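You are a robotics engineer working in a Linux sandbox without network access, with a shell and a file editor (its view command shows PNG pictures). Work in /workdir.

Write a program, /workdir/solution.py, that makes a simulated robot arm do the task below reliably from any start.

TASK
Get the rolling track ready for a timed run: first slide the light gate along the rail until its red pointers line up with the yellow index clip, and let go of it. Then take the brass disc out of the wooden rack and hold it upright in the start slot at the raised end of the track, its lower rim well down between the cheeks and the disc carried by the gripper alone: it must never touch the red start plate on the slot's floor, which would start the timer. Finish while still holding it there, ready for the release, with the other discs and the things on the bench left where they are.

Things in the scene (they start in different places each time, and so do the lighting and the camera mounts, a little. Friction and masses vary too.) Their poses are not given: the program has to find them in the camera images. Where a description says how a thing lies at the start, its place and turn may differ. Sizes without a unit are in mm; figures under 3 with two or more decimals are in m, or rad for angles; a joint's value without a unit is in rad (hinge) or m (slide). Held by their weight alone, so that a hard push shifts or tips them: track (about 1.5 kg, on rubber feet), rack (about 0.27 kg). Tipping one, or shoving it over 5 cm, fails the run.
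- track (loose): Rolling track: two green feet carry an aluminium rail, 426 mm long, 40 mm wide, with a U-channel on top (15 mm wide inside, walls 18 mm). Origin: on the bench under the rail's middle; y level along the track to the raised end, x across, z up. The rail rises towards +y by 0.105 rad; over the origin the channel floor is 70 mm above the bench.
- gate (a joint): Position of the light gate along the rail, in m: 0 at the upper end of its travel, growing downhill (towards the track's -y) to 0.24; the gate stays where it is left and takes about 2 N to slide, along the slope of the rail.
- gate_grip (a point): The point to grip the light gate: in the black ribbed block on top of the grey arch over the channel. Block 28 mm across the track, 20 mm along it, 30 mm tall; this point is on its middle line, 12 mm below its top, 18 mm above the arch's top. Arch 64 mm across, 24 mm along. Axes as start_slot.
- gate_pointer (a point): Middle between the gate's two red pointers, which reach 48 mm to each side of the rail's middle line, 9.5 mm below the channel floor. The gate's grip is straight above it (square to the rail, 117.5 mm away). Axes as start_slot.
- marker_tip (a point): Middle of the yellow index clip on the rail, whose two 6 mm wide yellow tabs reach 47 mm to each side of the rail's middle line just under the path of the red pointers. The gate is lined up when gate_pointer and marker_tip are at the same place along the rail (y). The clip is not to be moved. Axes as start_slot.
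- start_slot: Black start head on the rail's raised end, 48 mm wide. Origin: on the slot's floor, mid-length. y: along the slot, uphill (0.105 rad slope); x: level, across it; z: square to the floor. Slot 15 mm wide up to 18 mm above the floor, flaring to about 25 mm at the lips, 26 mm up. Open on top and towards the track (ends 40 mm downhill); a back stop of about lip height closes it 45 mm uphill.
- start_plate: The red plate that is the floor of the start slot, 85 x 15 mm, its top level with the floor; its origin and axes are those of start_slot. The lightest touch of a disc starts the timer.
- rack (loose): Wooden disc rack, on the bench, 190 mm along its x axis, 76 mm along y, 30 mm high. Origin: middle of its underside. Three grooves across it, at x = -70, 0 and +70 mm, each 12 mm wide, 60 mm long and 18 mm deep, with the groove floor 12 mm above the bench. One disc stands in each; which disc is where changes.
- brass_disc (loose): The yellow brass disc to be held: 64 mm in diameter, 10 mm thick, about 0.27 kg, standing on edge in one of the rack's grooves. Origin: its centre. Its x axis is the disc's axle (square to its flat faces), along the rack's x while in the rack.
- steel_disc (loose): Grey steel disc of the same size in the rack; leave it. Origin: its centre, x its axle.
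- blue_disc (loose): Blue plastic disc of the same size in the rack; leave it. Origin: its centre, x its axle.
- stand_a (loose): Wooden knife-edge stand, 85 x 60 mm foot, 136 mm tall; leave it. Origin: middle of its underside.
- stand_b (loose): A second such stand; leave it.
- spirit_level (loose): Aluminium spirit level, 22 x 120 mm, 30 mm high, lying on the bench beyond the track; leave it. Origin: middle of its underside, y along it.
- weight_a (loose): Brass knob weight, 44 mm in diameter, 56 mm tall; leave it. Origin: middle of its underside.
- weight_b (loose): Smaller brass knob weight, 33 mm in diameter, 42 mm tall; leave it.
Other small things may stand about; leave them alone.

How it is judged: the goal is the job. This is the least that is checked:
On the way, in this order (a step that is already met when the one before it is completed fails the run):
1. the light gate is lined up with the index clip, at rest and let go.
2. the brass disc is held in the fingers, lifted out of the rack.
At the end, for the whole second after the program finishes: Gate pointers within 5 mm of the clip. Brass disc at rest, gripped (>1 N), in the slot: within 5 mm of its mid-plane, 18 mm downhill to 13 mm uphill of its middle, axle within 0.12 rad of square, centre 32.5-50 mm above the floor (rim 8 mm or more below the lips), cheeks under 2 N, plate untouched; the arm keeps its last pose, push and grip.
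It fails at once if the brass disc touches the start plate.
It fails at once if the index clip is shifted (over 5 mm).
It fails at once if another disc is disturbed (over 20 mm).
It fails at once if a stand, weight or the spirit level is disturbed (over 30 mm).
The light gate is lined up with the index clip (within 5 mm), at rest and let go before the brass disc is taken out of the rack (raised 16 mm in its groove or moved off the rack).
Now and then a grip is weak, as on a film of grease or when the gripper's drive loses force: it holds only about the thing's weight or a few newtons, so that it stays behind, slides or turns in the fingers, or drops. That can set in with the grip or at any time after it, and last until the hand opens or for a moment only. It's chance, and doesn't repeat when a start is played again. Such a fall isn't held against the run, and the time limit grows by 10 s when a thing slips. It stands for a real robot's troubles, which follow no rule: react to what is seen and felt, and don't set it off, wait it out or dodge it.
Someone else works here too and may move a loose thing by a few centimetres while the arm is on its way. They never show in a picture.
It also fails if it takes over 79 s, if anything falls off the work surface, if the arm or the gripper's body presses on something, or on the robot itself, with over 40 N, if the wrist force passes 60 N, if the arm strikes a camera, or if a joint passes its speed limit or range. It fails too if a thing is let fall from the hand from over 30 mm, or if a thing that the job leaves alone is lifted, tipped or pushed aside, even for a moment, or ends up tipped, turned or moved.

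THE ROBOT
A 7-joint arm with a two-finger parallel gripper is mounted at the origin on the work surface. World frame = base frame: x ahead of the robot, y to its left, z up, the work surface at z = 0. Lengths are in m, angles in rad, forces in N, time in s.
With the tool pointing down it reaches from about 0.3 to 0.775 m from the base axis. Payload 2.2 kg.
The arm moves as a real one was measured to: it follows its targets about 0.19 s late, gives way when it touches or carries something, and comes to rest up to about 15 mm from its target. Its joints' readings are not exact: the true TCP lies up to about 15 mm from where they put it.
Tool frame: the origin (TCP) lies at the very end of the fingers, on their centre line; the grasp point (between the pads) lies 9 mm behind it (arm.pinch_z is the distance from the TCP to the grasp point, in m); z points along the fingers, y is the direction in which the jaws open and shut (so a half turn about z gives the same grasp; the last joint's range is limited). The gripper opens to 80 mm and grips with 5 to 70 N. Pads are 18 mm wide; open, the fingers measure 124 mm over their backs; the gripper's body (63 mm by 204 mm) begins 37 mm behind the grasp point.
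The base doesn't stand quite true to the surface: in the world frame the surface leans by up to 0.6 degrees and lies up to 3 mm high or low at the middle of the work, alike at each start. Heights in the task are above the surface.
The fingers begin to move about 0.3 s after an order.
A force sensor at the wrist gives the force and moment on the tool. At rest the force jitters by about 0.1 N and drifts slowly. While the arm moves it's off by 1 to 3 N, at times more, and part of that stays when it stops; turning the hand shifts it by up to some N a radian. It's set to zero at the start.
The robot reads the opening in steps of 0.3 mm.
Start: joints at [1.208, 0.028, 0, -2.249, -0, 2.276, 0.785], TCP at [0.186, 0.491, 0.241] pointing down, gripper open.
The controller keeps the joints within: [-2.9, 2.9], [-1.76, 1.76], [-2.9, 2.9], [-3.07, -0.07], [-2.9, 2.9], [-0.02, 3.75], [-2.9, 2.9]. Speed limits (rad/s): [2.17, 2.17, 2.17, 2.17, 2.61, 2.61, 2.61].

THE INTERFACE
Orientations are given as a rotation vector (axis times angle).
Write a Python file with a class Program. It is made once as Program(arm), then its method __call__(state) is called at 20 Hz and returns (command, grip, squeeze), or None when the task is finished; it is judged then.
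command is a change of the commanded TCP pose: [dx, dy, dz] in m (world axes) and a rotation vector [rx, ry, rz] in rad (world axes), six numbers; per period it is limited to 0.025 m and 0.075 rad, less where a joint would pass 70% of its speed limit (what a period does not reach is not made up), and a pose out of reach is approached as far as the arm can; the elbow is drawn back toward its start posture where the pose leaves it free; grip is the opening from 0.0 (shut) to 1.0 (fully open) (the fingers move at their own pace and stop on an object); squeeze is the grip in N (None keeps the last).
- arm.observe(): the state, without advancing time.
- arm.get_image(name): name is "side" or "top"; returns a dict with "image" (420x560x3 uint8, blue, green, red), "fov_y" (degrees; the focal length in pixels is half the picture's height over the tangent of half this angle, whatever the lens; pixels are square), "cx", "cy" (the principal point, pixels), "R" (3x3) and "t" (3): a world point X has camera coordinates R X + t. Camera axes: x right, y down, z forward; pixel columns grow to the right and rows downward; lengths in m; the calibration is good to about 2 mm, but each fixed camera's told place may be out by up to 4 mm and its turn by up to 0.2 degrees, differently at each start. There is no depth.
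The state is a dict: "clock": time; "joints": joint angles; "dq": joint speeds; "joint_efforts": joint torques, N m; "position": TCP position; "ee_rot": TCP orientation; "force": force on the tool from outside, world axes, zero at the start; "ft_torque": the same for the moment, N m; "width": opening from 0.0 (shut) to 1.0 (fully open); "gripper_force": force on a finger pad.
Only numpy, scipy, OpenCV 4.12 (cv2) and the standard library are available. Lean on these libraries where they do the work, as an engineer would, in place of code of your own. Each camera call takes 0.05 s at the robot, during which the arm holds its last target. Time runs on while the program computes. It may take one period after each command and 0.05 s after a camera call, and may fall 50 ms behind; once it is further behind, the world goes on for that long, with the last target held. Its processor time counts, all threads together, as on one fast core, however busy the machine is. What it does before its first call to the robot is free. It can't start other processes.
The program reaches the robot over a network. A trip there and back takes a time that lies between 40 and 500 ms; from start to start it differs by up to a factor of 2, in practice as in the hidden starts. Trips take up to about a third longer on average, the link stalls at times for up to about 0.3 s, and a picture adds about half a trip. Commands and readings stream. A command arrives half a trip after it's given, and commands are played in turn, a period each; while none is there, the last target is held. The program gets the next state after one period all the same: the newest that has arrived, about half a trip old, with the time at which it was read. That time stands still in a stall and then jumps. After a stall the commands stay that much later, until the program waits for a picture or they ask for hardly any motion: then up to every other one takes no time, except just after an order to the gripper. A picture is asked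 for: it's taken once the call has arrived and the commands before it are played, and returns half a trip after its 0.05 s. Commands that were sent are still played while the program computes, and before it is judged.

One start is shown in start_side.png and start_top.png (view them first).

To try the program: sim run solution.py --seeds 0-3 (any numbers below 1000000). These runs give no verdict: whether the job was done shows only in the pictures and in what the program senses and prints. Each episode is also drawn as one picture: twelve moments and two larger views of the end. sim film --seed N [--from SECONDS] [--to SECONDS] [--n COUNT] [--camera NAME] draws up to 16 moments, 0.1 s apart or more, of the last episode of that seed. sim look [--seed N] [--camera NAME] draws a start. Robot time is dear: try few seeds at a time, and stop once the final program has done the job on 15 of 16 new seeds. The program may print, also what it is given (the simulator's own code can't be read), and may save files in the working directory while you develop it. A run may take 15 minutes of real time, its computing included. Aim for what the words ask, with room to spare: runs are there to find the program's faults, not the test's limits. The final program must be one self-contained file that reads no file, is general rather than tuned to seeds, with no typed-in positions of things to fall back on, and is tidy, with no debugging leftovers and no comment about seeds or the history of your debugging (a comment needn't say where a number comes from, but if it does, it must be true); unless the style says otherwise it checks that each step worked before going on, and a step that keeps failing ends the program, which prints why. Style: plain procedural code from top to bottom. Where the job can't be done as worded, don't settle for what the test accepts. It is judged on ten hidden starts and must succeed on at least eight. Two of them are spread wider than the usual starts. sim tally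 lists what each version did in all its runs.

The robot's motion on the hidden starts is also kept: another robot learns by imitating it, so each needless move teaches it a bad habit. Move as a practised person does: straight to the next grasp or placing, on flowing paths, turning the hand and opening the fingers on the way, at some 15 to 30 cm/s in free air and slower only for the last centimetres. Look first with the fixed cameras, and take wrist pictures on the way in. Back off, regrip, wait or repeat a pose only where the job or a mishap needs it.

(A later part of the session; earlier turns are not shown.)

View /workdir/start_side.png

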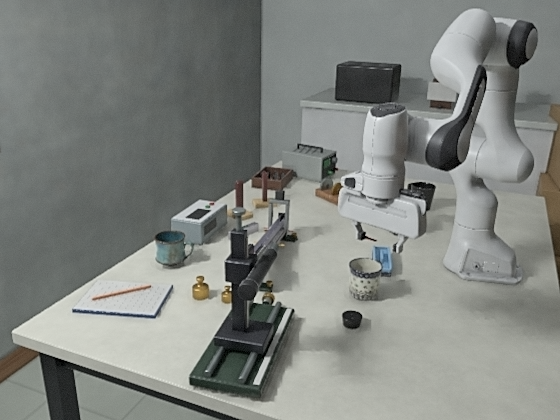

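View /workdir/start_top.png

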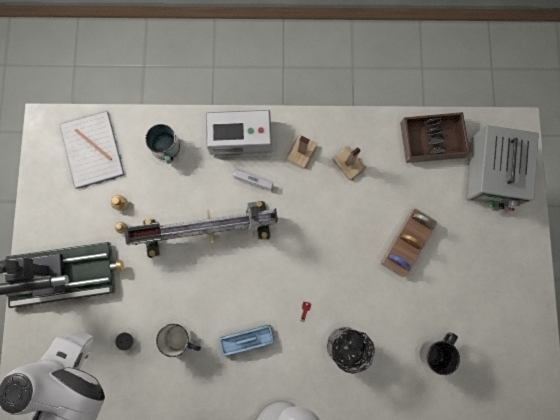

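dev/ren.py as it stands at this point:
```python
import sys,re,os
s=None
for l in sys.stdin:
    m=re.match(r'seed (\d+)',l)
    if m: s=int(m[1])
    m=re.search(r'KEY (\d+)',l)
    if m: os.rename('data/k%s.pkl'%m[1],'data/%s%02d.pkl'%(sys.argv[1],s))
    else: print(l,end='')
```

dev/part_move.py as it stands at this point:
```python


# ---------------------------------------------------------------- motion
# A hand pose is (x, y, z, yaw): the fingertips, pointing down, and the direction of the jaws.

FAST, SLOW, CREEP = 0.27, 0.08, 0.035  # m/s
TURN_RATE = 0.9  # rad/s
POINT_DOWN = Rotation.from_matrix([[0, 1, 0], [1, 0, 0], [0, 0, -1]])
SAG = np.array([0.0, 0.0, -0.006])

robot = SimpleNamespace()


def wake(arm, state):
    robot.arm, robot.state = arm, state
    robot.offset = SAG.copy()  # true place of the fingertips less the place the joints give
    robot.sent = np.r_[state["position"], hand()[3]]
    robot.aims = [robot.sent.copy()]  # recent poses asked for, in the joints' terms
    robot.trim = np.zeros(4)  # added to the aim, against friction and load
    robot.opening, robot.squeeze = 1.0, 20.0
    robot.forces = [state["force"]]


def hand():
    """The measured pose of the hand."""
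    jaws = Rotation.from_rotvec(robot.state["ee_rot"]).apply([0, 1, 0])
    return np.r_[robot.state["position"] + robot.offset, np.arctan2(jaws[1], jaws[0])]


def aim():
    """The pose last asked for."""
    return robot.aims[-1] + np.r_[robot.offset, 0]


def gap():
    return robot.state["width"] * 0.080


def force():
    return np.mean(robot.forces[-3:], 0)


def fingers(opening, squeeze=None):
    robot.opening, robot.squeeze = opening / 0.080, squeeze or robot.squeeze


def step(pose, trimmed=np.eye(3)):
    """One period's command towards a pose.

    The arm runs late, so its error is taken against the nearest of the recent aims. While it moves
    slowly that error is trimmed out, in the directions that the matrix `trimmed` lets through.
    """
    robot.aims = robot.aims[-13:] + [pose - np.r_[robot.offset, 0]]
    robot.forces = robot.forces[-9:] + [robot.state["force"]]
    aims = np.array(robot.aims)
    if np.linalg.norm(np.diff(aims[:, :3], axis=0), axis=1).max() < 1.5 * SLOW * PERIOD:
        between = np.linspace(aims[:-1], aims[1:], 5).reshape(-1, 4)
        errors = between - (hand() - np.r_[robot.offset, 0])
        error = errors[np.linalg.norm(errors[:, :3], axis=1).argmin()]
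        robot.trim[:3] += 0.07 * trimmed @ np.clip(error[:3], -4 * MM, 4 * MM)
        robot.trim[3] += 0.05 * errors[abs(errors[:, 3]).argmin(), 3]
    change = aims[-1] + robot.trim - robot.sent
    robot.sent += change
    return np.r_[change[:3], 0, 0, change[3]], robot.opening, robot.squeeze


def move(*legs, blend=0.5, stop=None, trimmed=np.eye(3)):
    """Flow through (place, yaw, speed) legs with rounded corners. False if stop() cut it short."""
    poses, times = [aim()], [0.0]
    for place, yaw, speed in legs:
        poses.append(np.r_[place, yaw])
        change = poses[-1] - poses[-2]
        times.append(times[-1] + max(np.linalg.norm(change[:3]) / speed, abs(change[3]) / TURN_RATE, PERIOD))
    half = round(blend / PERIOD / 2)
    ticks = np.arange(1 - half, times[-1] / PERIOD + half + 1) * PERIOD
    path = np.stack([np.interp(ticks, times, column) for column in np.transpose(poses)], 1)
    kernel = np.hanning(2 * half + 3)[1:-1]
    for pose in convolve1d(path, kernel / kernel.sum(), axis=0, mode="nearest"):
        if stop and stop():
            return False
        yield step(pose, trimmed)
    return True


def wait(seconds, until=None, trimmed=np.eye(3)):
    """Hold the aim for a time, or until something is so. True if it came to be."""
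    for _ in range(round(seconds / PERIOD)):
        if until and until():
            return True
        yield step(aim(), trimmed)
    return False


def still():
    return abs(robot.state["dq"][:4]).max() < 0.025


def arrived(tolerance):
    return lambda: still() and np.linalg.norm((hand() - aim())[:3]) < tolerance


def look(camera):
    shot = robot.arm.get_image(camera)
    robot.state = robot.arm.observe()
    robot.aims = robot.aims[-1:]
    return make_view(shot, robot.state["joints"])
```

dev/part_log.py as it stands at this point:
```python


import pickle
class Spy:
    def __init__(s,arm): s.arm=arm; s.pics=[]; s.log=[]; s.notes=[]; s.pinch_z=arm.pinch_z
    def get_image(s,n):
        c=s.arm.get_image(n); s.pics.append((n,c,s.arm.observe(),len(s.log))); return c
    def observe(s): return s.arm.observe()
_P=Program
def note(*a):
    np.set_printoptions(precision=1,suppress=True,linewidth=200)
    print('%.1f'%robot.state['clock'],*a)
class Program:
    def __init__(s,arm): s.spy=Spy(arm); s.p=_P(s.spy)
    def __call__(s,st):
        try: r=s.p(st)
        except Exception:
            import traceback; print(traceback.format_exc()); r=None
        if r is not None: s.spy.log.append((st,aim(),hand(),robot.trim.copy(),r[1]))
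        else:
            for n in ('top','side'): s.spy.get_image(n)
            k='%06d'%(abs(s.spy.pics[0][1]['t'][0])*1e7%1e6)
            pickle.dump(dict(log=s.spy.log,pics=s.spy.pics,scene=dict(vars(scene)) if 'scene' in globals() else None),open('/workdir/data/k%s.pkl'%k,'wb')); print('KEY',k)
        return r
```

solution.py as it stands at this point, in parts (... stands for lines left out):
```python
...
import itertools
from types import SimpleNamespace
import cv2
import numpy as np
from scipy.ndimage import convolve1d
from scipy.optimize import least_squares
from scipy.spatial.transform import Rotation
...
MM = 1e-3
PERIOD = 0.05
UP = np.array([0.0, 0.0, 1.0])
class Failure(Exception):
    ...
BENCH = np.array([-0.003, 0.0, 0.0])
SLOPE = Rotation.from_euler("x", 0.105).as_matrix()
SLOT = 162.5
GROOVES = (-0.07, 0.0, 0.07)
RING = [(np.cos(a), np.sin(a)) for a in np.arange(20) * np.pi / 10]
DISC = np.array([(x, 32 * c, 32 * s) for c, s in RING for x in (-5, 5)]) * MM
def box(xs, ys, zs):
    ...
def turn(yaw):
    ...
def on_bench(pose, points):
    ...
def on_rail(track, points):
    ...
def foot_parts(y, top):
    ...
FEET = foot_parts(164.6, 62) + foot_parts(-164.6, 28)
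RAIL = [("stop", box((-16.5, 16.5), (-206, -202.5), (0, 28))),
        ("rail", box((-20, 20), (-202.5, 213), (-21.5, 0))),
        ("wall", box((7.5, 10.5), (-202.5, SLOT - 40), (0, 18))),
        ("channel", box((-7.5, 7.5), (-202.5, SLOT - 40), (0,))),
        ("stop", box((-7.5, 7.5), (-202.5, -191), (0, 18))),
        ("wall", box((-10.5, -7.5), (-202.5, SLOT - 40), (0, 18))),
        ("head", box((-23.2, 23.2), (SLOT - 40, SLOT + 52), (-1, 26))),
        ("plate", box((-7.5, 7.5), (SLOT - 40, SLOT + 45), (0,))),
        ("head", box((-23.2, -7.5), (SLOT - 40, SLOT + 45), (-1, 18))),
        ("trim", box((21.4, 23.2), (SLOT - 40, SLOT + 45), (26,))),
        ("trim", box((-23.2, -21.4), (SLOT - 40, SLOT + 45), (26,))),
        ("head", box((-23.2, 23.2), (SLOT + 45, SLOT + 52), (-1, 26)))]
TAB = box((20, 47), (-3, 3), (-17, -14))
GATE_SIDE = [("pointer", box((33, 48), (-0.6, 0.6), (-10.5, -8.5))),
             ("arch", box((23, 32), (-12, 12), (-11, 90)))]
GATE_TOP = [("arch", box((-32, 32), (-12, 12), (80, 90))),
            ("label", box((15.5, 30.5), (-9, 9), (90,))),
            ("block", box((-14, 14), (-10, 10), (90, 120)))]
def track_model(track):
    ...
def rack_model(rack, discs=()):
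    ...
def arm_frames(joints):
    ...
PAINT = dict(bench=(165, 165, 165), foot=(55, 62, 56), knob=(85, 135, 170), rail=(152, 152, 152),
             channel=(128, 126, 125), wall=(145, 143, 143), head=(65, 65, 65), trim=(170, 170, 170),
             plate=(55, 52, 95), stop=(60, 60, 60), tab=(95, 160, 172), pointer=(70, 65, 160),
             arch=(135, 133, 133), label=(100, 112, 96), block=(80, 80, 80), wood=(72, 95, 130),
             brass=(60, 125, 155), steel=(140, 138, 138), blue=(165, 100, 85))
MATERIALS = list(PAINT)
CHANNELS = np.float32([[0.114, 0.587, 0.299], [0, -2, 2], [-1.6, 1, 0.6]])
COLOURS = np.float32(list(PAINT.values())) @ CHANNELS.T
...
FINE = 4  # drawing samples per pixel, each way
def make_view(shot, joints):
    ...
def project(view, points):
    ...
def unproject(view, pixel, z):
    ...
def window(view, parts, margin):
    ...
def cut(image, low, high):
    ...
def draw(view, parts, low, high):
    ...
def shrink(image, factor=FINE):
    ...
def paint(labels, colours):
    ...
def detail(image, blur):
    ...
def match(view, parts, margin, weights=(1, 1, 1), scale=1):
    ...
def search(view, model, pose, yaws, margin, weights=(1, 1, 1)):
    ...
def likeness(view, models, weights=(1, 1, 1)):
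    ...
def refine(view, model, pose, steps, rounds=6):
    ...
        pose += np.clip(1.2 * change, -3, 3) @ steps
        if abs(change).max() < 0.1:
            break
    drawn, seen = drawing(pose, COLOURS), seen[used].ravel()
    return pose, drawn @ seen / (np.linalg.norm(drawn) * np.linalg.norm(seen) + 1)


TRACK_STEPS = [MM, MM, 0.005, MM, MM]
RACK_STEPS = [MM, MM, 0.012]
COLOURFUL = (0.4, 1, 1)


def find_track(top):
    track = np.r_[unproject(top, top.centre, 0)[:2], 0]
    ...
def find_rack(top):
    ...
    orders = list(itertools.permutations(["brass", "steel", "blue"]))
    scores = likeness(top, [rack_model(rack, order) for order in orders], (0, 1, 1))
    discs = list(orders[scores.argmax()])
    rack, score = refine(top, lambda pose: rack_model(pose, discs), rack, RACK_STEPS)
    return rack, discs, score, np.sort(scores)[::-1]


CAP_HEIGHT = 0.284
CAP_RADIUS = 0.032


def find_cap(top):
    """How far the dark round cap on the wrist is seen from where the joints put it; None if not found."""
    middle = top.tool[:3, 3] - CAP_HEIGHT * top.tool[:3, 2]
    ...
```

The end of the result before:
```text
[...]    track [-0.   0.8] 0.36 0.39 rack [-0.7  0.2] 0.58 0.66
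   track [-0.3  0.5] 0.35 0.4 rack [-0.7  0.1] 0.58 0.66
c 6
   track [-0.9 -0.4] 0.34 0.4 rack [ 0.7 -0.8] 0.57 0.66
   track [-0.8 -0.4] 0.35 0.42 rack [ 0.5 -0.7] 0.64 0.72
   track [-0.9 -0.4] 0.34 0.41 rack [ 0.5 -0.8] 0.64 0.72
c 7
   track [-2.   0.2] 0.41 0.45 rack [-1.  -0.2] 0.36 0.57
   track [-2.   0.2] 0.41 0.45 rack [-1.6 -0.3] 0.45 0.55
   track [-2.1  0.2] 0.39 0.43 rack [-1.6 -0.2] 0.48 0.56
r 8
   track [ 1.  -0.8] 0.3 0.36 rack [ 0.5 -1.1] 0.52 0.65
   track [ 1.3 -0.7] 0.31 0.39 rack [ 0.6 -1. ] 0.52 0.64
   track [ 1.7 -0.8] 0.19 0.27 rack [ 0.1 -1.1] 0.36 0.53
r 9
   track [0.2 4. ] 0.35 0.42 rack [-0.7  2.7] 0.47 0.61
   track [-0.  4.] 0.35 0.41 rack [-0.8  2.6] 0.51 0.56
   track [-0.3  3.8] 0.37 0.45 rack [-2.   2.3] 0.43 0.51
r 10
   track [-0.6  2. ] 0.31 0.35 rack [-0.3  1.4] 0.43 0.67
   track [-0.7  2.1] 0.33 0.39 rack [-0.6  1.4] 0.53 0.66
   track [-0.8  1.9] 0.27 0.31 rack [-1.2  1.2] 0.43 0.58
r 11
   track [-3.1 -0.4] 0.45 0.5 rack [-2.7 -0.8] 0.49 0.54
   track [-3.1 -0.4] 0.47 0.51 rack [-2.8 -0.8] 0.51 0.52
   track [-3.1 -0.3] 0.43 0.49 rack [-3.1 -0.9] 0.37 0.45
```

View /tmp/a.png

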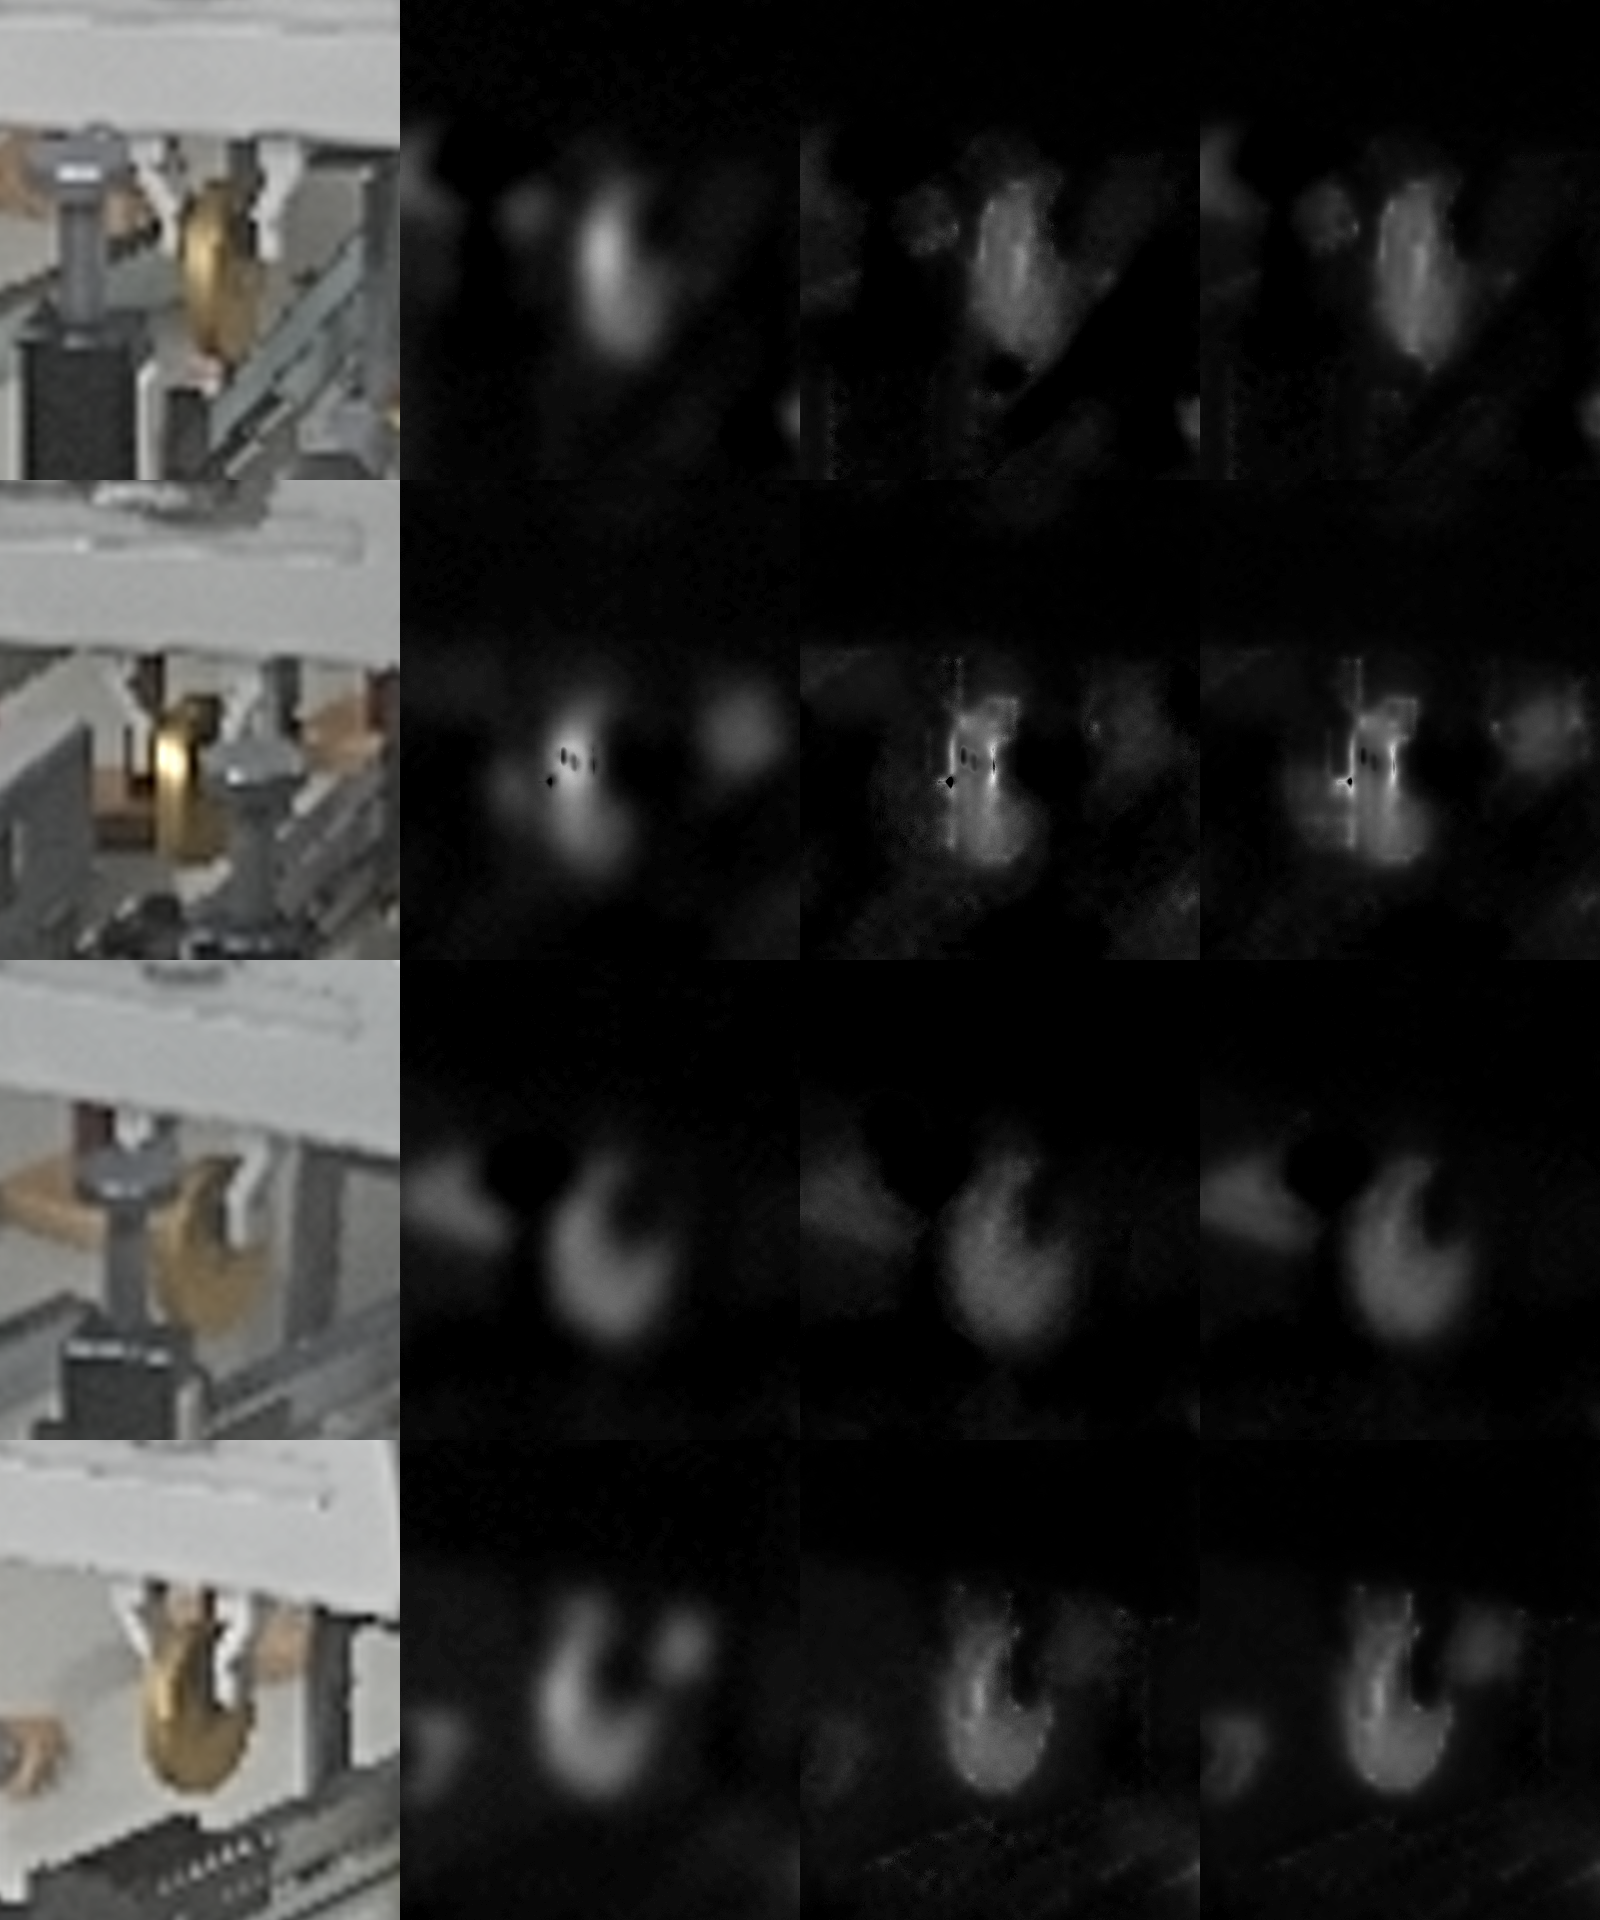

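```bash
cd /workdir; python3 - <<'E'
s=open('dev/part_vis.py').read()
a=s.index("TRACK_STEPS = ["); b=s.index("CAP_HEIGHT =")
s=s[:a]+'''def hide(view, parts):
    """Mark the pixels behind a model as not clear."""
    for _, corners in parts:
        cv2.fillConvexPoly(view.clear, cv2.convexHull(np.int32(project(view, corners) + 0.5)), 0)


def displacement(view, parts, margin, weights=(1, 1, 1)):
    """How many pixels a thing is seen from where its model is drawn, and how well it matches there."""
    shift, _ = match(view, parts, margin, weights)
    pixel = (parts[0][1][0] @ view.R[2] + view.t[2]) / view.focal * view.R[:2]
    return refine(view, lambda s: [(m, v + s @ pixel) for m, v in parts], shift, [0.5, 0.5], 3)


TRACK_STEPS = [MM, MM, 0.005, MM, MM]
RACK_STEPS = [MM, MM, 0.012]
COLOURFUL = (0.4, 1, 1)
RAIL_PLACES = np.arange(-0.18, 0.11, 0.006)


def find_track(top, clip=None):
    """The track's pose, with gate and clip; the clip is looked for unless it is given."""
    track = np.r_[unproject(top, top.centre, 0)[:2], 0]
    track = search(top, track_model, track, np.arange(-0.8, 0.81, 0.07), 600)
    track = search(top, track_model, track, track[2] + np.arange(-0.06, 0.061, 0.02), 10)
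    track, _ = refine(top, track_model, track, TRACK_STEPS[:3], 3)
    models = [track_model(np.r_[track, y, y]) for y in RAIL_PLACES]
    gate = RAIL_PLACES[likeness(top, models, (1, 0.5, 0)).argmax()]
    steps = TRACK_STEPS[:4] + [MM if clip is None else 0]
    if clip is None:
        places = RAIL_PLACES[(abs(RAIL_PLACES - gate) > 0.02) & (RAIL_PLACES > -0.13)]
        clip = places[likeness(top, [track_model(np.r_[track, gate, y]) for y in places], (0, 0, 1)).argmax()]
    track, score = refine(top, track_model, np.r_[track, gate, clip], steps, 9)
    if score < 0.45:
        raise Failure("the track is not to be seen")
    return track


def find_rack(top):
    """The rack's pose, and which disc stands in which groove."""
    rack = np.r_[unproject(top, top.centre, 0)[:2], 0]
    filled = lambda pose: rack_model(pose, ["steel"] * 3)
    rack = search(top, filled, rack, np.arange(-1.5, 1.6, 0.13), 600, COLOURFUL)
    rack = search(top, filled, rack, rack[2] + np.arange(-0.1, 0.11, 0.05), 10, COLOURFUL)
    orders = list(itertools.permutations(["brass", "steel", "blue"]))
    discs = orders[likeness(top, [rack_model(rack, order) for order in orders], (0, 1, 1)).argmax()]
    rack, score = refine(top, lambda pose: rack_model(pose, discs), rack, RACK_STEPS)
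    if score < 0.4:
        raise Failure("the rack is not to be seen")
    return rack, discs


def brassiness(view):
    """Per pixel, from 0 to 1: how much more it looks like brass than like wood or anything grey."""
    blue, green, red = cv2.split(cv2.transform(view.image, np.linalg.inv(CHANNELS)))
    return np.clip((green - blue - 0.6 * abs(red - green)) / (green + 20) * 6, 0, 1)


def find_drop(side, centre, yaw):
    """How far below the given centre the held disc hangs, going by its lower rim; None if it is not seen."""
    angles = np.linspace(-1.3, 1.3, 41)
    outline = project(side, centre + DISC @ turn(yaw).T)
    outward = np.c_[np.sin(angles), np.cos(angles)]
    rim = outline[(outline @ outward.T).argmax(0)]
    down = project(side, centre - MM * UP) - project(side, centre)
    drops = np.arange(-8, 40, 0.5)
    brass = brassiness(side)
    sample = lambda pixels: cv2.remap(brass, np.float32(pixels), None, cv2.INTER_LINEAR)
    edges = []
    for across in np.arange(-2, 2.1, 0.5):
        pixels = rim + drops[:, None, None] * down + [across, 0]
        edges.append(sum(sample(pixels - k * outward) - sample(pixels + k * outward) for k in (0.8, 1.6, 2.4)).mean(1) / 3)
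    edges = np.max(edges, 0)
    note('drop',drops[edges.argmax()],round(float(edges.max()),2))
    return drops[edges.argmax()] * MM if edges.max() > 0.15 else None


'''+s[b:]
open('dev/part_vis.py','w').write(s)
E
cat > dev/part_move.py <<'E'


# ---------------------------------------------------------------- motion
# A hand pose is (x, y, z, yaw): the fingertips, pointing down, and the direction of the jaws.

FAST, SLOW, CREEP = 0.27, 0.09, 0.04  # m/s
TURN_RATE = 0.9  # rad/s
SAG = 0.006  # the fingertips are this much lower than the joints say (measured by touch)
LEAN = np.array([-0.0049, 0.006, 0])  # and this far outward and sideways of straight below the cap (likewise)
SOFTNESS = 2.6 * MM  # the arm gives way by this much per newton
NOWHERE = np.zeros((3, 3))

robot = SimpleNamespace()


def wake(arm, state):
    robot.arm = arm
    robot.states = [state]  # the latest few
    robot.shifts = []  # what find_cap has found
    robot.shift = np.zeros(3)
    robot.aims = [hand()]  # the latest few poses asked for
    robot.sent = hand() - misreading(hand())
    robot.trim = np.zeros(4)  # added to the aim, against friction
    robot.load = np.zeros(3)  # the force that the hand is expected to bear
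    robot.opening, robot.squeeze = 1.0, 20.0
    steer(np.eye(3))


def lean(place):
    return turn(np.arctan2(place[1], place[0])) @ LEAN


def misreading(place):
    """The true pose of the hand, as the top camera has it, less the pose that the joints give."""
    return np.r_[robot.shift + lean(place) - SAG * UP, 0]


def hand():
    """The measured pose of the hand."""
    state = robot.states[-1]
    jaws = Rotation.from_rotvec(state["ee_rot"]).apply([0, 1, 0])
    return np.r_[state["position"], np.arctan2(jaws[1], jaws[0])] + misreading(state["position"])


def aim():
    return robot.aims[-1]


def miss():
    return (hand() - aim())[:3]


def hand_speed():
    first, last = robot.states[-4:][0], robot.states[-1]
    span = last["clock"] - first["clock"]
    return np.linalg.norm(last["position"] - first["position"]) / span if span > 0 else np.inf


def force():
    return np.mean([state["force"] for state in robot.states[-3:]], 0)


def gap():
    return robot.states[-1]["width"] * 0.080


def pinch():
    return robot.states[-1]["gripper_force"]


def fingers(opening, squeeze=None):
    robot.opening, robot.squeeze = opening / 0.080, squeeze or robot.squeeze


def steer(firm, soft=NOWHERE, rest_force=np.zeros(3)):
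    """Choose the directions in which position is held, and those in which the hand yields to force."""
    robot.firm, robot.soft, robot.rest_force = firm, soft, rest_force


def step(pose):
    """One period's command towards a pose.

    The arm runs late, so its error is taken against the nearest of the latest aims. That error is
    trimmed out while it moves slowly; in fast moves the trim fades.
    """
    robot.aims = robot.aims[-13:] + [pose]
    aims = np.array(robot.aims)
    if np.linalg.norm(np.diff(aims[:, :3], axis=0), axis=1).max() < 1.4 * SLOW * PERIOD:
        errors = np.linspace(aims[:-1], aims[1:], 5).reshape(-1, 4) - hand()
        error = errors[np.linalg.norm(errors[:, :3], axis=1).argmin(), :3]
        robot.trim[:3] += 0.07 * robot.firm @ np.clip(error, -4 * MM, 4 * MM)
        robot.trim[3] += 0.03 * errors[abs(errors[:, 3]).argmin(), 3]
    else:
        robot.trim *= 0.93
    push = robot.soft @ (force() - robot.rest_force)
    robot.trim[:3] += 0.06 * SOFTNESS * push * np.clip(np.linalg.norm(push) - 0.5, 0, 1)
    change = pose - misreading(pose) + robot.trim - np.r_[SOFTNESS * robot.load, 0] - robot.sent
    change[:3] *= min(1, 1.3 * FAST * PERIOD / (np.linalg.norm(change[:3]) + 1e-9))
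    robot.sent += change
    return np.r_[change[:3], 0, 0, change[3]], robot.opening, robot.squeeze


def move(*legs, blend=0.5, stop=None):
    """Flow through (place, yaw, speed) legs with rounded corners. False if stop() cut it short."""
    poses, times = [aim()], [0.0]
    for place, yaw, speed in legs:
        poses.append(np.r_[place, yaw])
        change = poses[-1] - poses[-2]
        times.append(times[-1] + max(np.linalg.norm(change[:3]) / speed, abs(change[3]) / TURN_RATE, PERIOD))
    half = round(blend / PERIOD / 2)
    ticks = np.arange(1 - half, times[-1] / PERIOD + half + 1) * PERIOD
    path = np.stack([np.interp(ticks, times, column) for column in np.transpose(poses)], 1)
    kernel = np.hanning(2 * half + 3)[1:-1]
    for pose in convolve1d(path, kernel / kernel.sum(), axis=0, mode="nearest"):
        if stop and stop():
            return False
        yield step(pose)
    return True


def wait(seconds, until=None):
    """Hold the aim for a time, or until something is so. True if it came to be."""
    for _ in range(round(seconds / PERIOD)):
        if until and until():
            return True
        yield step(aim())
    return False


def descend(*legs, within=6 * MM):
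    """Go down the last stretch, feeling for obstacles. False if one was met or the hand fell short."""
    free = force()
    blocked = lambda: (force() - free)[2] > 4.5
    if (yield from move(*legs, blend=0.3, stop=blocked)):
        if (yield from wait(2, lambda: blocked() or np.linalg.norm(miss()) < within)):
            return not blocked()
    return False


def look(camera):
    shot = robot.arm.get_image(camera)
    robot.states = robot.states[-9:] + [robot.arm.observe()]
    robot.aims = robot.aims[-1:]
    return make_view(shot, robot.states[-1]["joints"])


def locate_hand(top):
    """Bring the joints' reckoning into line with the top camera."""
    shift = find_cap(top)
    if shift is not None:
        robot.shifts.append(shift)
        robot.shift = np.mean(robot.shifts, 0)
    note('cap', None if shift is None else shift[:2]*1e3, 'miss', miss()*1e3, 'v %.0f'%(hand_speed()*1e3))
E
cat > dev/part_job.py <<'E'


# ---------------------------------------------------------------- the job

TRIES = 4
CRUISE = 0.255  # fingertip height at which a carried disc clears the gate
DISC_WEIGHT = 2.65
GRIP_DEPTH = 2 * MM  # fingertips below the disc's centre
SLOT_HOLD = np.array([0, SLOT - 2, 42.5]) * MM  # where the disc's centre is to be held
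HOVER = 0.065

scene = SimpleNamespace()


def track_axes():
    """Unit vectors across, up along, and square to the rail."""
    return on_rail(scene.track, np.eye(3)) - on_rail(scene.track, np.zeros(3))


def groove_place():
    """The brass disc's centre when it stands in its groove."""
    return on_bench(scene.rack, [GROOVES[scene.discs.index("brass")], 0, 0.044])


def pause_and_look():
    """Both pictures, taken as the hand comes to rest."""
    yield from wait(0.15)
    side, top = look("side"), look("top")
    side.centre += scene.side_shift
    locate_hand(top)
    return side, top


def track_has_moved(top):
    shift, score = displacement(top, track_model(scene.track), 25)
    note('track shift', shift, round(float(score),2))
    return np.linalg.norm(shift) > 1 or score < 0.35


def rack_has_moved(side):
    hide(side, track_model(scene.track))
    shift, score = displacement(side, rack_model(scene.rack, scene.discs), 15, COLOURFUL)
    shift -= [0, -0.55]
    note('rack shift', shift, round(float(score),2))
    return np.linalg.norm(shift) > 1.7 or score < 0.3


def step_aside(place):
    """Rise, move out of the top camera's way, and look."""
    here = aim()
    yield from move((np.r_[here[:2], max(here[2], CRUISE - 0.03)], here[3], 0.2), (np.r_[place[:2], CRUISE], here[3], FAST))
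    yield from wait(0.15)
    return look("top")


def find_track_again():
    place = aim()[:3] - 0.27 * track_axes()[0]
    place[0] = max(place[0], np.sqrt(max(0.33 ** 2 - place[1] ** 2, 0.04)))
    scene.track = find_track((yield from step_aside(place)), scene.track[4])
    note('AGAIN track', scene.track*1e3)


def find_rack_again():
    scene.rack, scene.discs = find_rack((yield from step_aside(np.r_[0.45, scene.rack[1] + 0.33])))
    note('AGAIN rack', scene.rack*1e3, scene.discs)


def slide_gate():
    """Grip the gate, slide it to the clip and let go. False if something went amiss on the way."""
    across, along, _ = track_axes()
    yaw, gate, clip = scene.track[2:]
    grip = on_rail(scene.track, [0, gate, 0.100])
    fingers(0.054, 15)
    legs = [(grip + 0.05 * UP, yaw, FAST)]
    if aim()[2] < 0.2:
        legs[:0] = [(np.r_[aim()[:2], 0.2], aim()[3], FAST), (np.r_[(0.3 * aim()[:2] + 0.7 * grip[:2]), 0.225], yaw, FAST)]
    yield from move(*legs)
    side, top = yield from pause_and_look()
    if track_has_moved(top):
        return False
    if not (yield from descend((grip, yaw, SLOW))):
        note('BLOCKED', miss()*1e3)
        return False

    free = force()
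    fingers(0)
    steer(NOWHERE)
    held = lambda: abs(gap() - 0.028) < 3 * MM and pinch() > 1
    slid = yield from wait(2, held)
    note('gate grip', gap()*1e3, pinch(), miss()*1e3, force()-free)
    if slid:
        start = hand()[:3]
        goal = aim()[:3] + along * (clip - gate + miss() @ along)
        way = along * np.sign(clip - gate)
        robot.load = -1.5 * way
        steer(np.outer(along, along), np.eye(3) - np.outer(along, along), free)
        slid = yield from move((goal - min(0.01, abs(clip - gate) / 2) * way, yaw, 0.11), (goal, yaw, CREEP), blend=0.4, stop=lambda: not held())
        slid = slid and (yield from wait(4, lambda: abs(miss() @ along) < MM and hand_speed() < 0.01)) and held()
        scene.rail_error = np.clip(0.6 * (hand()[:3] - grip) @ across, -3 * MM, 3 * MM)
        note('slid', slid, 'along %.1f lateral %.1f'%(miss()@along*1e3, (hand()[:3]-grip)@across*1e3), force()-free)

    fingers(0.048)
    robot.load, robot.trim[:3] = np.zeros(3), 0
    steer(NOWHERE)
    yield from wait(PERIOD)
    if slid:
        old=scene.rack
        scene.rack, scene.discs = find_rack(look("top"))
        note('rack', (scene.rack-old)*1e3)
        scene.track[3] = clip
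    if not (yield from wait(2, lambda: gap() > 0.031)):
        raise Failure("the fingers do not open")
    steer(np.eye(3))
    return slid


def go_over_disc():
    """Bring the open hand over the brass disc, following the rack if it is moved. Returns the top picture."""
    fingers(0.048)
    for _ in range(TRIES):
        here, disc, yaw = aim(), groove_place(), scene.rack[2]
        legs = [(disc + 0.13 * UP, yaw, FAST), (disc + 0.06 * UP, yaw, 0.2)]
        if here[2] < 0.21 and np.linalg.norm((here[:3] - disc)[:2]) > 0.1:
            legs.insert(0, (here[:3] + 0.05 * UP - 0.02 * track_axes()[1], here[3], 0.18))
        yield from move(*legs)
        side, top = yield from pause_and_look()
        if not rack_has_moved(side):
            return top
        yield from find_rack_again()
    raise Failure("the rack is never where it was last seen")


def gate_is_lined_up(top):
    if track_has_moved(top):
        scene.track = find_track(top, scene.track[4])
    else:
        scene.track, _ = refine(top, track_model, scene.track, TRACK_STEPS[:4] + [0])
    note('gate err %.1f'%((scene.track[3]-scene.track[4])*1e3), scene.track*1e3)
    return abs(scene.track[3] - scene.track[4]) < 3 * MM


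def holds_disc():
    return abs(gap() - 0.010) < 2.5 * MM


def grip_disc():
    """Close the fingers on the disc in its groove. False if that gave no firm hold."""
    disc = groove_place()
    if not (yield from descend((disc - GRIP_DEPTH * UP, scene.rack[2], SLOW))):
        note('BLOCKED', miss()*1e3)
        return False
    fingers(0, 60)
    firm = yield from wait(1.6, lambda: holds_disc() and pinch() > 30)
    scene.hang = (hand()[:3] - disc)[2]
    note('disc grip', firm, gap()*1e3, pinch(), miss()*1e3, force())
    return firm


def slot_hold():
    """Where the fingertips must be for the disc to hang in the slot."""
    place = on_rail(scene.track, SLOT_HOLD) + scene.rail_error * track_axes()[0] + scene.hang * UP
    return place - lean(place) * (scene.hang + 0.025) / CAP_HEIGHT


def carry_to_slot():
    """Carry the disc over the gate to above the slot. False if it is lost."""
    here, hold, yaw = aim(), slot_hold(), scene.track[2]
    robot.load = -DISC_WEIGHT * UP
    legs = [(np.r_[hold[:2], CRUISE], yaw, FAST), (hold + HOVER * UP, yaw, 0.2)]
    if here[2] < 0.15:
        way = (hold - here[:3]) * [1, 1, 0]
        legs[:0] = [(here[:3] + 0.025 * UP, here[3], SLOW), (here[:3] + 0.15 * UP, here[3], FAST),
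                    (np.r_[(here[:3] + 0.4 * way)[:2], CRUISE], (here[3] + yaw) / 2, FAST)]
    return (yield from move(*legs, stop=lambda: not holds_disc()))


def lower_into_slot():
    hold, yaw, across = slot_hold(), scene.track[2], track_axes()[0]
    free = force()
    steer(np.eye(3), np.outer(across, across), free)
    if not (yield from descend((hold + 0.028 * UP, yaw, SLOW), (hold, yaw, CREEP))):
        return False
    push = lambda: abs((force() - free) @ across)
    calm = lambda: np.linalg.norm(miss()) < 3 * MM and push() < 1 and hand_speed() < 0.006
    ok = yield from wait(5, lambda: calm() or not holds_disc())
    note('in slot', ok, miss()*1e3, force()-free, gap()*1e3, pinch())
    return ok and holds_disc()


def job():
    top, side = look("top"), look("side")
    scene.track = find_track(top)
    scene.rack, scene.discs = find_rack(top)
    scene.side_shift, s = displacement(side, track_model(scene.track), 7)
    note('track', scene.track*1e3, 'rack', scene.rack*1e3, scene.discs, 'side', scene.side_shift, s)

    for _ in range(TRIES):
        if not (yield from slide_gate()):
            yield from find_track_again()
        elif gate_is_lined_up((yield from go_over_disc())):
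            break
    else:
        raise Failure("the gate could not be lined up with the clip")

    for _ in range(TRIES):
        if (yield from grip_disc()) and (yield from carry_to_slot()):
            break
        note('LOST', hand()*1e3, gap()*1e3)
        robot.load = np.zeros(3)
        fingers(0.048)
        yield from wait(1)
        yield from find_rack_again()
        look('side')
        raise Failure('lost')
    for _ in range(TRIES):
        side, top = yield from pause_and_look()
        if not track_has_moved(top):
            break
        yield from find_track_again()
        yield from carry_to_slot()
    drop = find_drop(side, hand()[:3] - scene.hang * UP, hand()[3])
    if drop is None or drop > 0.005:
        raise Failure('slipped')
    if not (yield from lower_into_slot()):
        raise Failure('not in slot')


class Program:
    def __init__(self, arm):
        self.arm, self.steps = arm, None

    def __call__(self, state):
        if self.steps is None:
            wake(self.arm, state)
            self.steps = job()
        robot.states = robot.states[-9:] + [state]
        try:
            return next(self.steps, None)
        except Failure as why:
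            print("Stopped:", why)
            return None
E
sed -i "s/robot.state\['clock'\]/robot.states[-1]['clock']/" dev/part_log.py
cat dev/part_{vis,move,job,log}.py > dev/run.py; sim run dev/run.py --seeds 12-19 | python3 dev/ren.py r
```

```text
seed 12: ran (23.38 s, 1.08 s of it while the program computed)
  peaks (forces smoothed over 0.04 s; joint_speed as a share of its limit): {'wrist_N': 8.45, 'joint_speed': 0.3}
  printed:
    0.3 track [ 460.   255.1 -133.1 -156.   -42. ] rack [ 518.6 -243.9 -192.8] ('brass', 'steel', 'blue') side [-1.5 -0.3] 0.35782906
    3.8 cap [-0.   1.5] miss [-4.3 -0.6  1.5] v 37
    3.8 track shift [-0.1 -0.1] 0.62
    5.5 gate grip 28.662857142857145 3.907744288444519 [ 1.5 -0.1  0.5] [-3.9 -0.1  3.8]
    8.4 slid True along -0.9 lateral -4.5 [ 0.3 -2.3 -0.7]
    8.7 rack [-0.   0.   0.1]
    12.1 cap [-1.1  2.8] miss [-3.6  2.   0.6] v 15
    12.1 rack shift [-0.2  0.1] 0.5
    12.1 track shift [-1.   0.7] 0.68
    12.1 gate err -0.8 [ 458.2  258.3 -134.1  -42.8  -42. ]
    14.6 disc grip True 9.554285714285715 58.48937019724974 [ 2.2 -0.3  1.8] [-0.4  0.   1.6]
    19.2 cap [1.2 1.7] miss [-2.2 -4.7  0.2] v 22
    19.2 track shift [ 0.1 -0.1] 0.66
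    19.2 drop 0.5 0.71
    21.7 in slot True [0.9 0.9 2.6] [ 0.1 -0.4  0.3] 9.554285714285715 58.30840859632487
seed 13: ran (22.64 s, 0.76 s of it while the program computed)
  peaks (forces smoothed over 0.04 s; joint_speed as a share of its limit): {'wrist_N': 5.27, 'joint_speed': 0.3}
  printed:
    0.3 track [ 533.5  146.7  -98.4 -144.4  -47.7] rack [ 596.4 -204.6 -113. ] ('blue', 'brass', 'steel') side [1.2 0.3] 0.44850808
    4.2 cap [1.8 1.7] miss [-1.1  0.8  0.4] v 16
    4.2 track shift [-0.1 -0.1] 0.73
    6.0 gate grip 27.908571428571435 14.915141612291336 [ 0.2  0.3 -0.2] [-0.9 -0.1  1.3]
    8.2 slid True along -0.9 lateral -1.8 [-1.1 -2.3  0.7]
    8.5 rack [ 0.1 -0.  -0.7]
    11.6 cap [2.2 1.2] miss [-3.7  0.2  1.2] v 12
    11.6 rack shift [-0.1  0.7] 0.56
    11.6 track shift [-0.2  0.1] 0.71
    11.6 gate err -0.7 [533.3 147.5 -98.2 -48.4 -47.7]
    13.7 disc grip True 9.554285714285715 59.633908867836 [ 1.9 -0.5  2. ] [-0.1 -0.1  0.9]
    18.0 cap [2.4 2.7] miss [-3.4 -2.5  0.1] v 52
    18.0 track shift [0.1 0.1] 0.68
    18.0 drop 1.5 0.54
    20.8 in slot True [ 0.4 -0.1  1.4] [ 0.2 -0.2  0.2] 9.554285714285715 59.63962733745575
seed 14: ran (22.72 s, 0.78 s of it while the program computed)
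  peaks (forces smoothed over 0.04 s; joint_speed as a share of its limit): {'wrist_N': 6.21, 'joint_speed': 0.37}
  printed:
    0.3 track [ 473.    36.5  145.1 -154.9   -5.4] rack [ 640.8 -236.3  237.1] ('brass', 'blue', 'steel') side [-1. -1.] 0.69980633
    4.5 cap [-2.2  3.8] miss [-4.9  4.1  0. ] v 17
    4.5 track shift [-0.1 -0. ] 0.76
    6.2 gate grip 28.662857142857145 4.238926470279694 [ 0.8 -0.3 -0.7] [-2.8  0.1  3.1]
    9.3 slid True along -0.9 lateral 0.1 [ 0.2 -2.2 -0.1]
    9.5 rack [ -0.2   0.5 -11. ]
    12.5 cap [-1.6  4. ] miss [-3.6  1.3  1.1] v 9
    12.5 rack shift [0.2 0.6] 0.54
    12.5 track shift [-0.  -0.1] 0.72
    12.5 gate err 0.7 [473.5  36.7 147.9  -4.7  -5.4]
    14.5 disc grip True 9.554285714285715 59.02530491352081 [ 1.7 -1.   2.5] [-1.8  0.4  2. ]
    18.4 cap [-2.8  3.7] miss [-2.8 -1.7  1.2] v 10
    18.4 track shift [ 0.2 -0. ] 0.71
    18.4 drop -6.5 0.54
    21.0 in slot True [ 0.6 -0.3  2.8] [-0.5  0.4  0.3] 9.554285714285715 58.97893309593201
seed 15: ran (23.92 s, 1.01 s of it while the program computed)
  peaks (forces smoothed over 0.04 s; joint_speed as a share of its limit): {'wrist_N': 7.48, 'joint_speed': 0.38}
  printed:
    0.3 track [ 497.1   79.7 -181.4 -155.3    4.9] rack [ 498.1 -233.6  304.7] ('brass', 'blue', 'steel') side [0.9 0.3] 0.5687266
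    4.4 cap [-0.4  2.2] miss [-4.5  2.6  0.9] v 16
    4.4 track shift [-0.1 -0. ] 0.67
    6.2 gate grip 29.417142857142856 3.179730847477913 [ 1.9 -0.9 -0.3] [-2.5  0.7  2.4]
    9.6 slid True along -0.9 lateral -3.6 [ 0.5 -2.1 -1.5]
    10.1 rack [-0.  -0.   0.6]
    13.2 cap [-1.3  2.6] miss [-3.5  1.8  0.7] v 11
    13.2 rack shift [0.1 0.4] 0.62
    13.2 track shift [-0.9  1. ] 0.69
    13.2 gate err 0.3 [ 494.2   82.2 -185.     5.3    4.9]
    15.6 disc grip True 9.554285714285715 56.82644963264465 [ 2.  -0.4  2.1] [-0.2 -0.   0.2]
    19.6 cap [-0.5  2.5] miss [-3.7 -2.4  1. ] v 19
    19.6 track shift [0.1 0. ] 0.69
    19.6 drop 0.0 0.77
    22.1 in slot True [ 0.9 -0.9  2.6] [-0.   0.2  0.6] 9.554285714285715 59.84684765338898
seed 16: ran (33.27 s, 1.18 s of it while the program computed)
  peaks (forces smoothed over 0.04 s; joint_speed as a share of its limit): {'wrist_N': 6.92, 'joint_speed': 0.3}
  printed:
    0.4 track [ 620.7  172.2  -62.9 -109.    -5.5] rack [ 637.2 -306.3  340. ] ('brass', 'steel', 'blue') side [-1.8 -0.4] 0.4749805
    4.3 cap [-2.3 -2.4] miss [-3.  -3.4 -0.2] v 22
    4.3 track shift [-0.1  0.2] 0.72
    6.1 gate grip 27.65714285714286 14.958359152078629 [-0.3  1.6  1.4] [-2.7 -0.1  1.8]
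    8.4 slid True along -0.9 lateral -4.6 [-0.9 -2.4  0.8]
    8.7 rack [0.1 0.3 6.8]
    12.5 cap [-2.2 -3. ] miss [-3.9  1.6  1.3] v 14
    12.5 rack shift [ 0.  -0.3] 0.61
    12.5 track shift [-0.8  1. ] 0.69
    12.5 gate err -4.1 [617.7 174.7 -65.4  -9.6  -5.5]
    16.2 cap [-1.7 -2.1] miss [-1.7 -0.2  0.3] v 12
    16.2 track shift [-0. -0.] 0.75
    18.0 gate grip 27.908571428571435 14.880637228488922 [-0.1 -1.1  0.2] [-0.5 -0.5  0.9]
    18.7 slid True along -0.6 lateral -1.2 [-0.9 -1.9  0.7]
    19.0 rack [ 0.   0.  -0.2]
    22.7 cap [-2.6 -3.3] miss [-4.2  1.6  1.3] v 13
    22.7 rack shift [ 0.  -0.3] 0.62
    22.7 track shift [ 0. -0.] 0.71
    22.7 gate err -0.6 [617.8 174.7 -65.1  -6.1  -5.5]
    24.9 disc grip True 9.554285714285715 59.067020416259766 [ 1.7 -1.4  2.4] [-1.1  0.3  1.6]
    29.6 cap [-0.9 -2. ] miss [-3.8 -3.7  1.1] v 14
    29.6 track shift [ 0.  -0.3] 0.65
    29.6 drop 1.5 0.59
    31.4 in slot True [-0.2 -0.3  2.5] [-0.   0.   0.7] 9.554285714285715 59.07794773578644
seed 17: ran (23.33 s, 0.72 s of it while the program computed)
  peaks (forces smoothed over 0.04 s; joint_speed as a share of its limit): {'wrist_N': 5.28, 'joint_speed': 0.32}
  printed:
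    0.3 track [ 661.7   50.7  -54.3 -131.4    5.8] rack [ 503.1 -278.7  135.8] ('steel', 'blue', 'brass') side [-1.3 -1.9] 0.42845374
    4.7 cap [-4.5  5. ] miss [-5.4  5.1 -0.4] v 22
    4.7 track shift [-0.1 -0. ] 0.71
    6.4 gate grip 27.908571428571435 14.966990947723389 [-0.  -0.7  1. ] [-1.7  0.5  1.5]
    9.4 slid True along -0.9 lateral -0.4 [-2.  -2.2  1.1]
    9.8 rack [-0.  -0.  -0.3]
    12.9 cap [-3.9  5.8] miss [-2.6  1.  -1.2] v 12
    12.9 rack shift [-0.   0.5] 0.64
    12.9 track shift [-0.4  0.1] 0.7
    12.9 gate err 0.7 [661.2  52.  -53.6   6.5   5.8]
    15.0 disc grip True 9.554285714285715 59.22512948513031 [0.8 0.1 2.6] [-0.4  0.2  0.3]
    19.1 cap [-4.   4.3] miss [-4.5 -2.6  1.8] v 31
    19.1 track shift [-0.1 -0.1] 0.73
    19.1 drop -0.5 0.7
    21.6 in slot True [0.4 0.  3. ] [0.1 0.  0.4] 9.554285714285715 59.218504428863525
seed 18: ran (22.9 s, 0.77 s of it while the program computed)
  peaks (forces smoothed over 0.04 s; joint_speed as a share of its limit): {'wrist_N': 8.72, 'joint_speed': 0.3}
  printed:
    0.3 track [ 502.9   92.5 -166.6 -136.2  -28.3] rack [ 429.2 -406.7    5.3] ('brass', 'blue', 'steel') side [-0.   1.3] 0.5366953
    4.3 cap [-0.2  0.9] miss [-4.3  0.8  0.9] v 68
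    4.3 track shift [-0.  0.] 0.71
    6.0 gate grip 27.908571428571435 14.984922856092453 [ 1.4 -0.4  0.2] [-3.9  0.4  3.5]
    8.2 slid True along -0.9 lateral -3.3 [-0.5 -2.   0.5]
    8.5 rack [ 0.   0.1 -2.5]
    12.1 cap [0.4 3.7] miss [-1.8  4.6  0.5] v 13
    12.1 rack shift [-0.6  0.4] 0.6
    12.1 track shift [-0.4  0.7] 0.7
    12.1 gate err 0.5 [ 501.2   93.7 -171.8  -27.8  -28.3]
    14.2 disc grip True 9.554285714285715 59.501983523368835 [ 1.3 -1.1  2. ] [-0.4 -0.1  0.5]
    18.8 cap [0.2 0.9] miss [-3.9 -3.3  0.6] v 14
    18.8 track shift [-0. -0.] 0.68
    18.8 drop 0.5 0.65
    21.2 in slot True [ 1.4 -0.3  2.5] [-0.1  0.1  0.1] 9.554285714285715 59.99942421913147
seed 19: ran (22.2 s, 0.72 s of it while the program computed)
  peaks (forces smoothed over 0.04 s; joint_speed as a share of its limit): {'wrist_N': 6.48, 'joint_speed': 0.31}
  printed:
    0.3 track [ 465.1   42.8 -173.   -95.9  -24.8] rack [ 489.8 -305.8    8.7] ('steel', 'blue', 'brass') side [-0.7 -1.4] 0.6429543
    4.3 cap [2.4 3.2] miss [-2.   3.5  0.9] v 42
    4.3 track shift [-0.  0.] 0.65
    6.0 gate grip 27.908571428571435 14.998260140419006 [ 0.3 -1.1  0.8] [-2.1  0.2  1.4]
    8.4 slid True along -0.9 lateral -0.4 [-0.8 -2.3  0.3]
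    8.7 rack [-0.1  0.1 -4.4]
    11.8 cap [2.8 5.9] miss [-3.4  3.3  1.1] v 9
    11.8 rack shift [-0.1  0.6] 0.54
    11.8 track shift [0. 0.] 0.68
    11.8 gate err 0.0 [ 465.    42.8 -172.9  -24.8  -24.8]
    13.8 disc grip True 9.554285714285715 59.32349145412445 [ 1.5 -1.7  2.4] [-1.6  0.9  1.3]
    17.9 cap [1.5 3.5] miss [-2.5 -1.9  0.8] v 33
    17.9 track shift [-0. -0.] 0.64
    17.9 drop -3.5 0.78
    20.5 in slot True [ 0.6 -0.6  2.8] [0.2 0.3 0.5] 9.554285714285715 59.32090759277344
seed 12 drawn, picture: /workdir/pics/film_44_12.png
seed 13 drawn, picture: /workdir/pics/film_44_13.png
seed 14 drawn, picture: /workdir/pics/film_44_14.png
seed 15 drawn, picture: /workdir/pics/film_44_15.png
seed 16 drawn, picture: /workdir/pics/film_44_16.png
seed 17 drawn, picture: /workdir/pics/film_44_17.png
seed 18 drawn, picture: /workdir/pics/film_44_18.png
seed 19 drawn, picture: /workdir/pics/film_44_19.png
8 run
```

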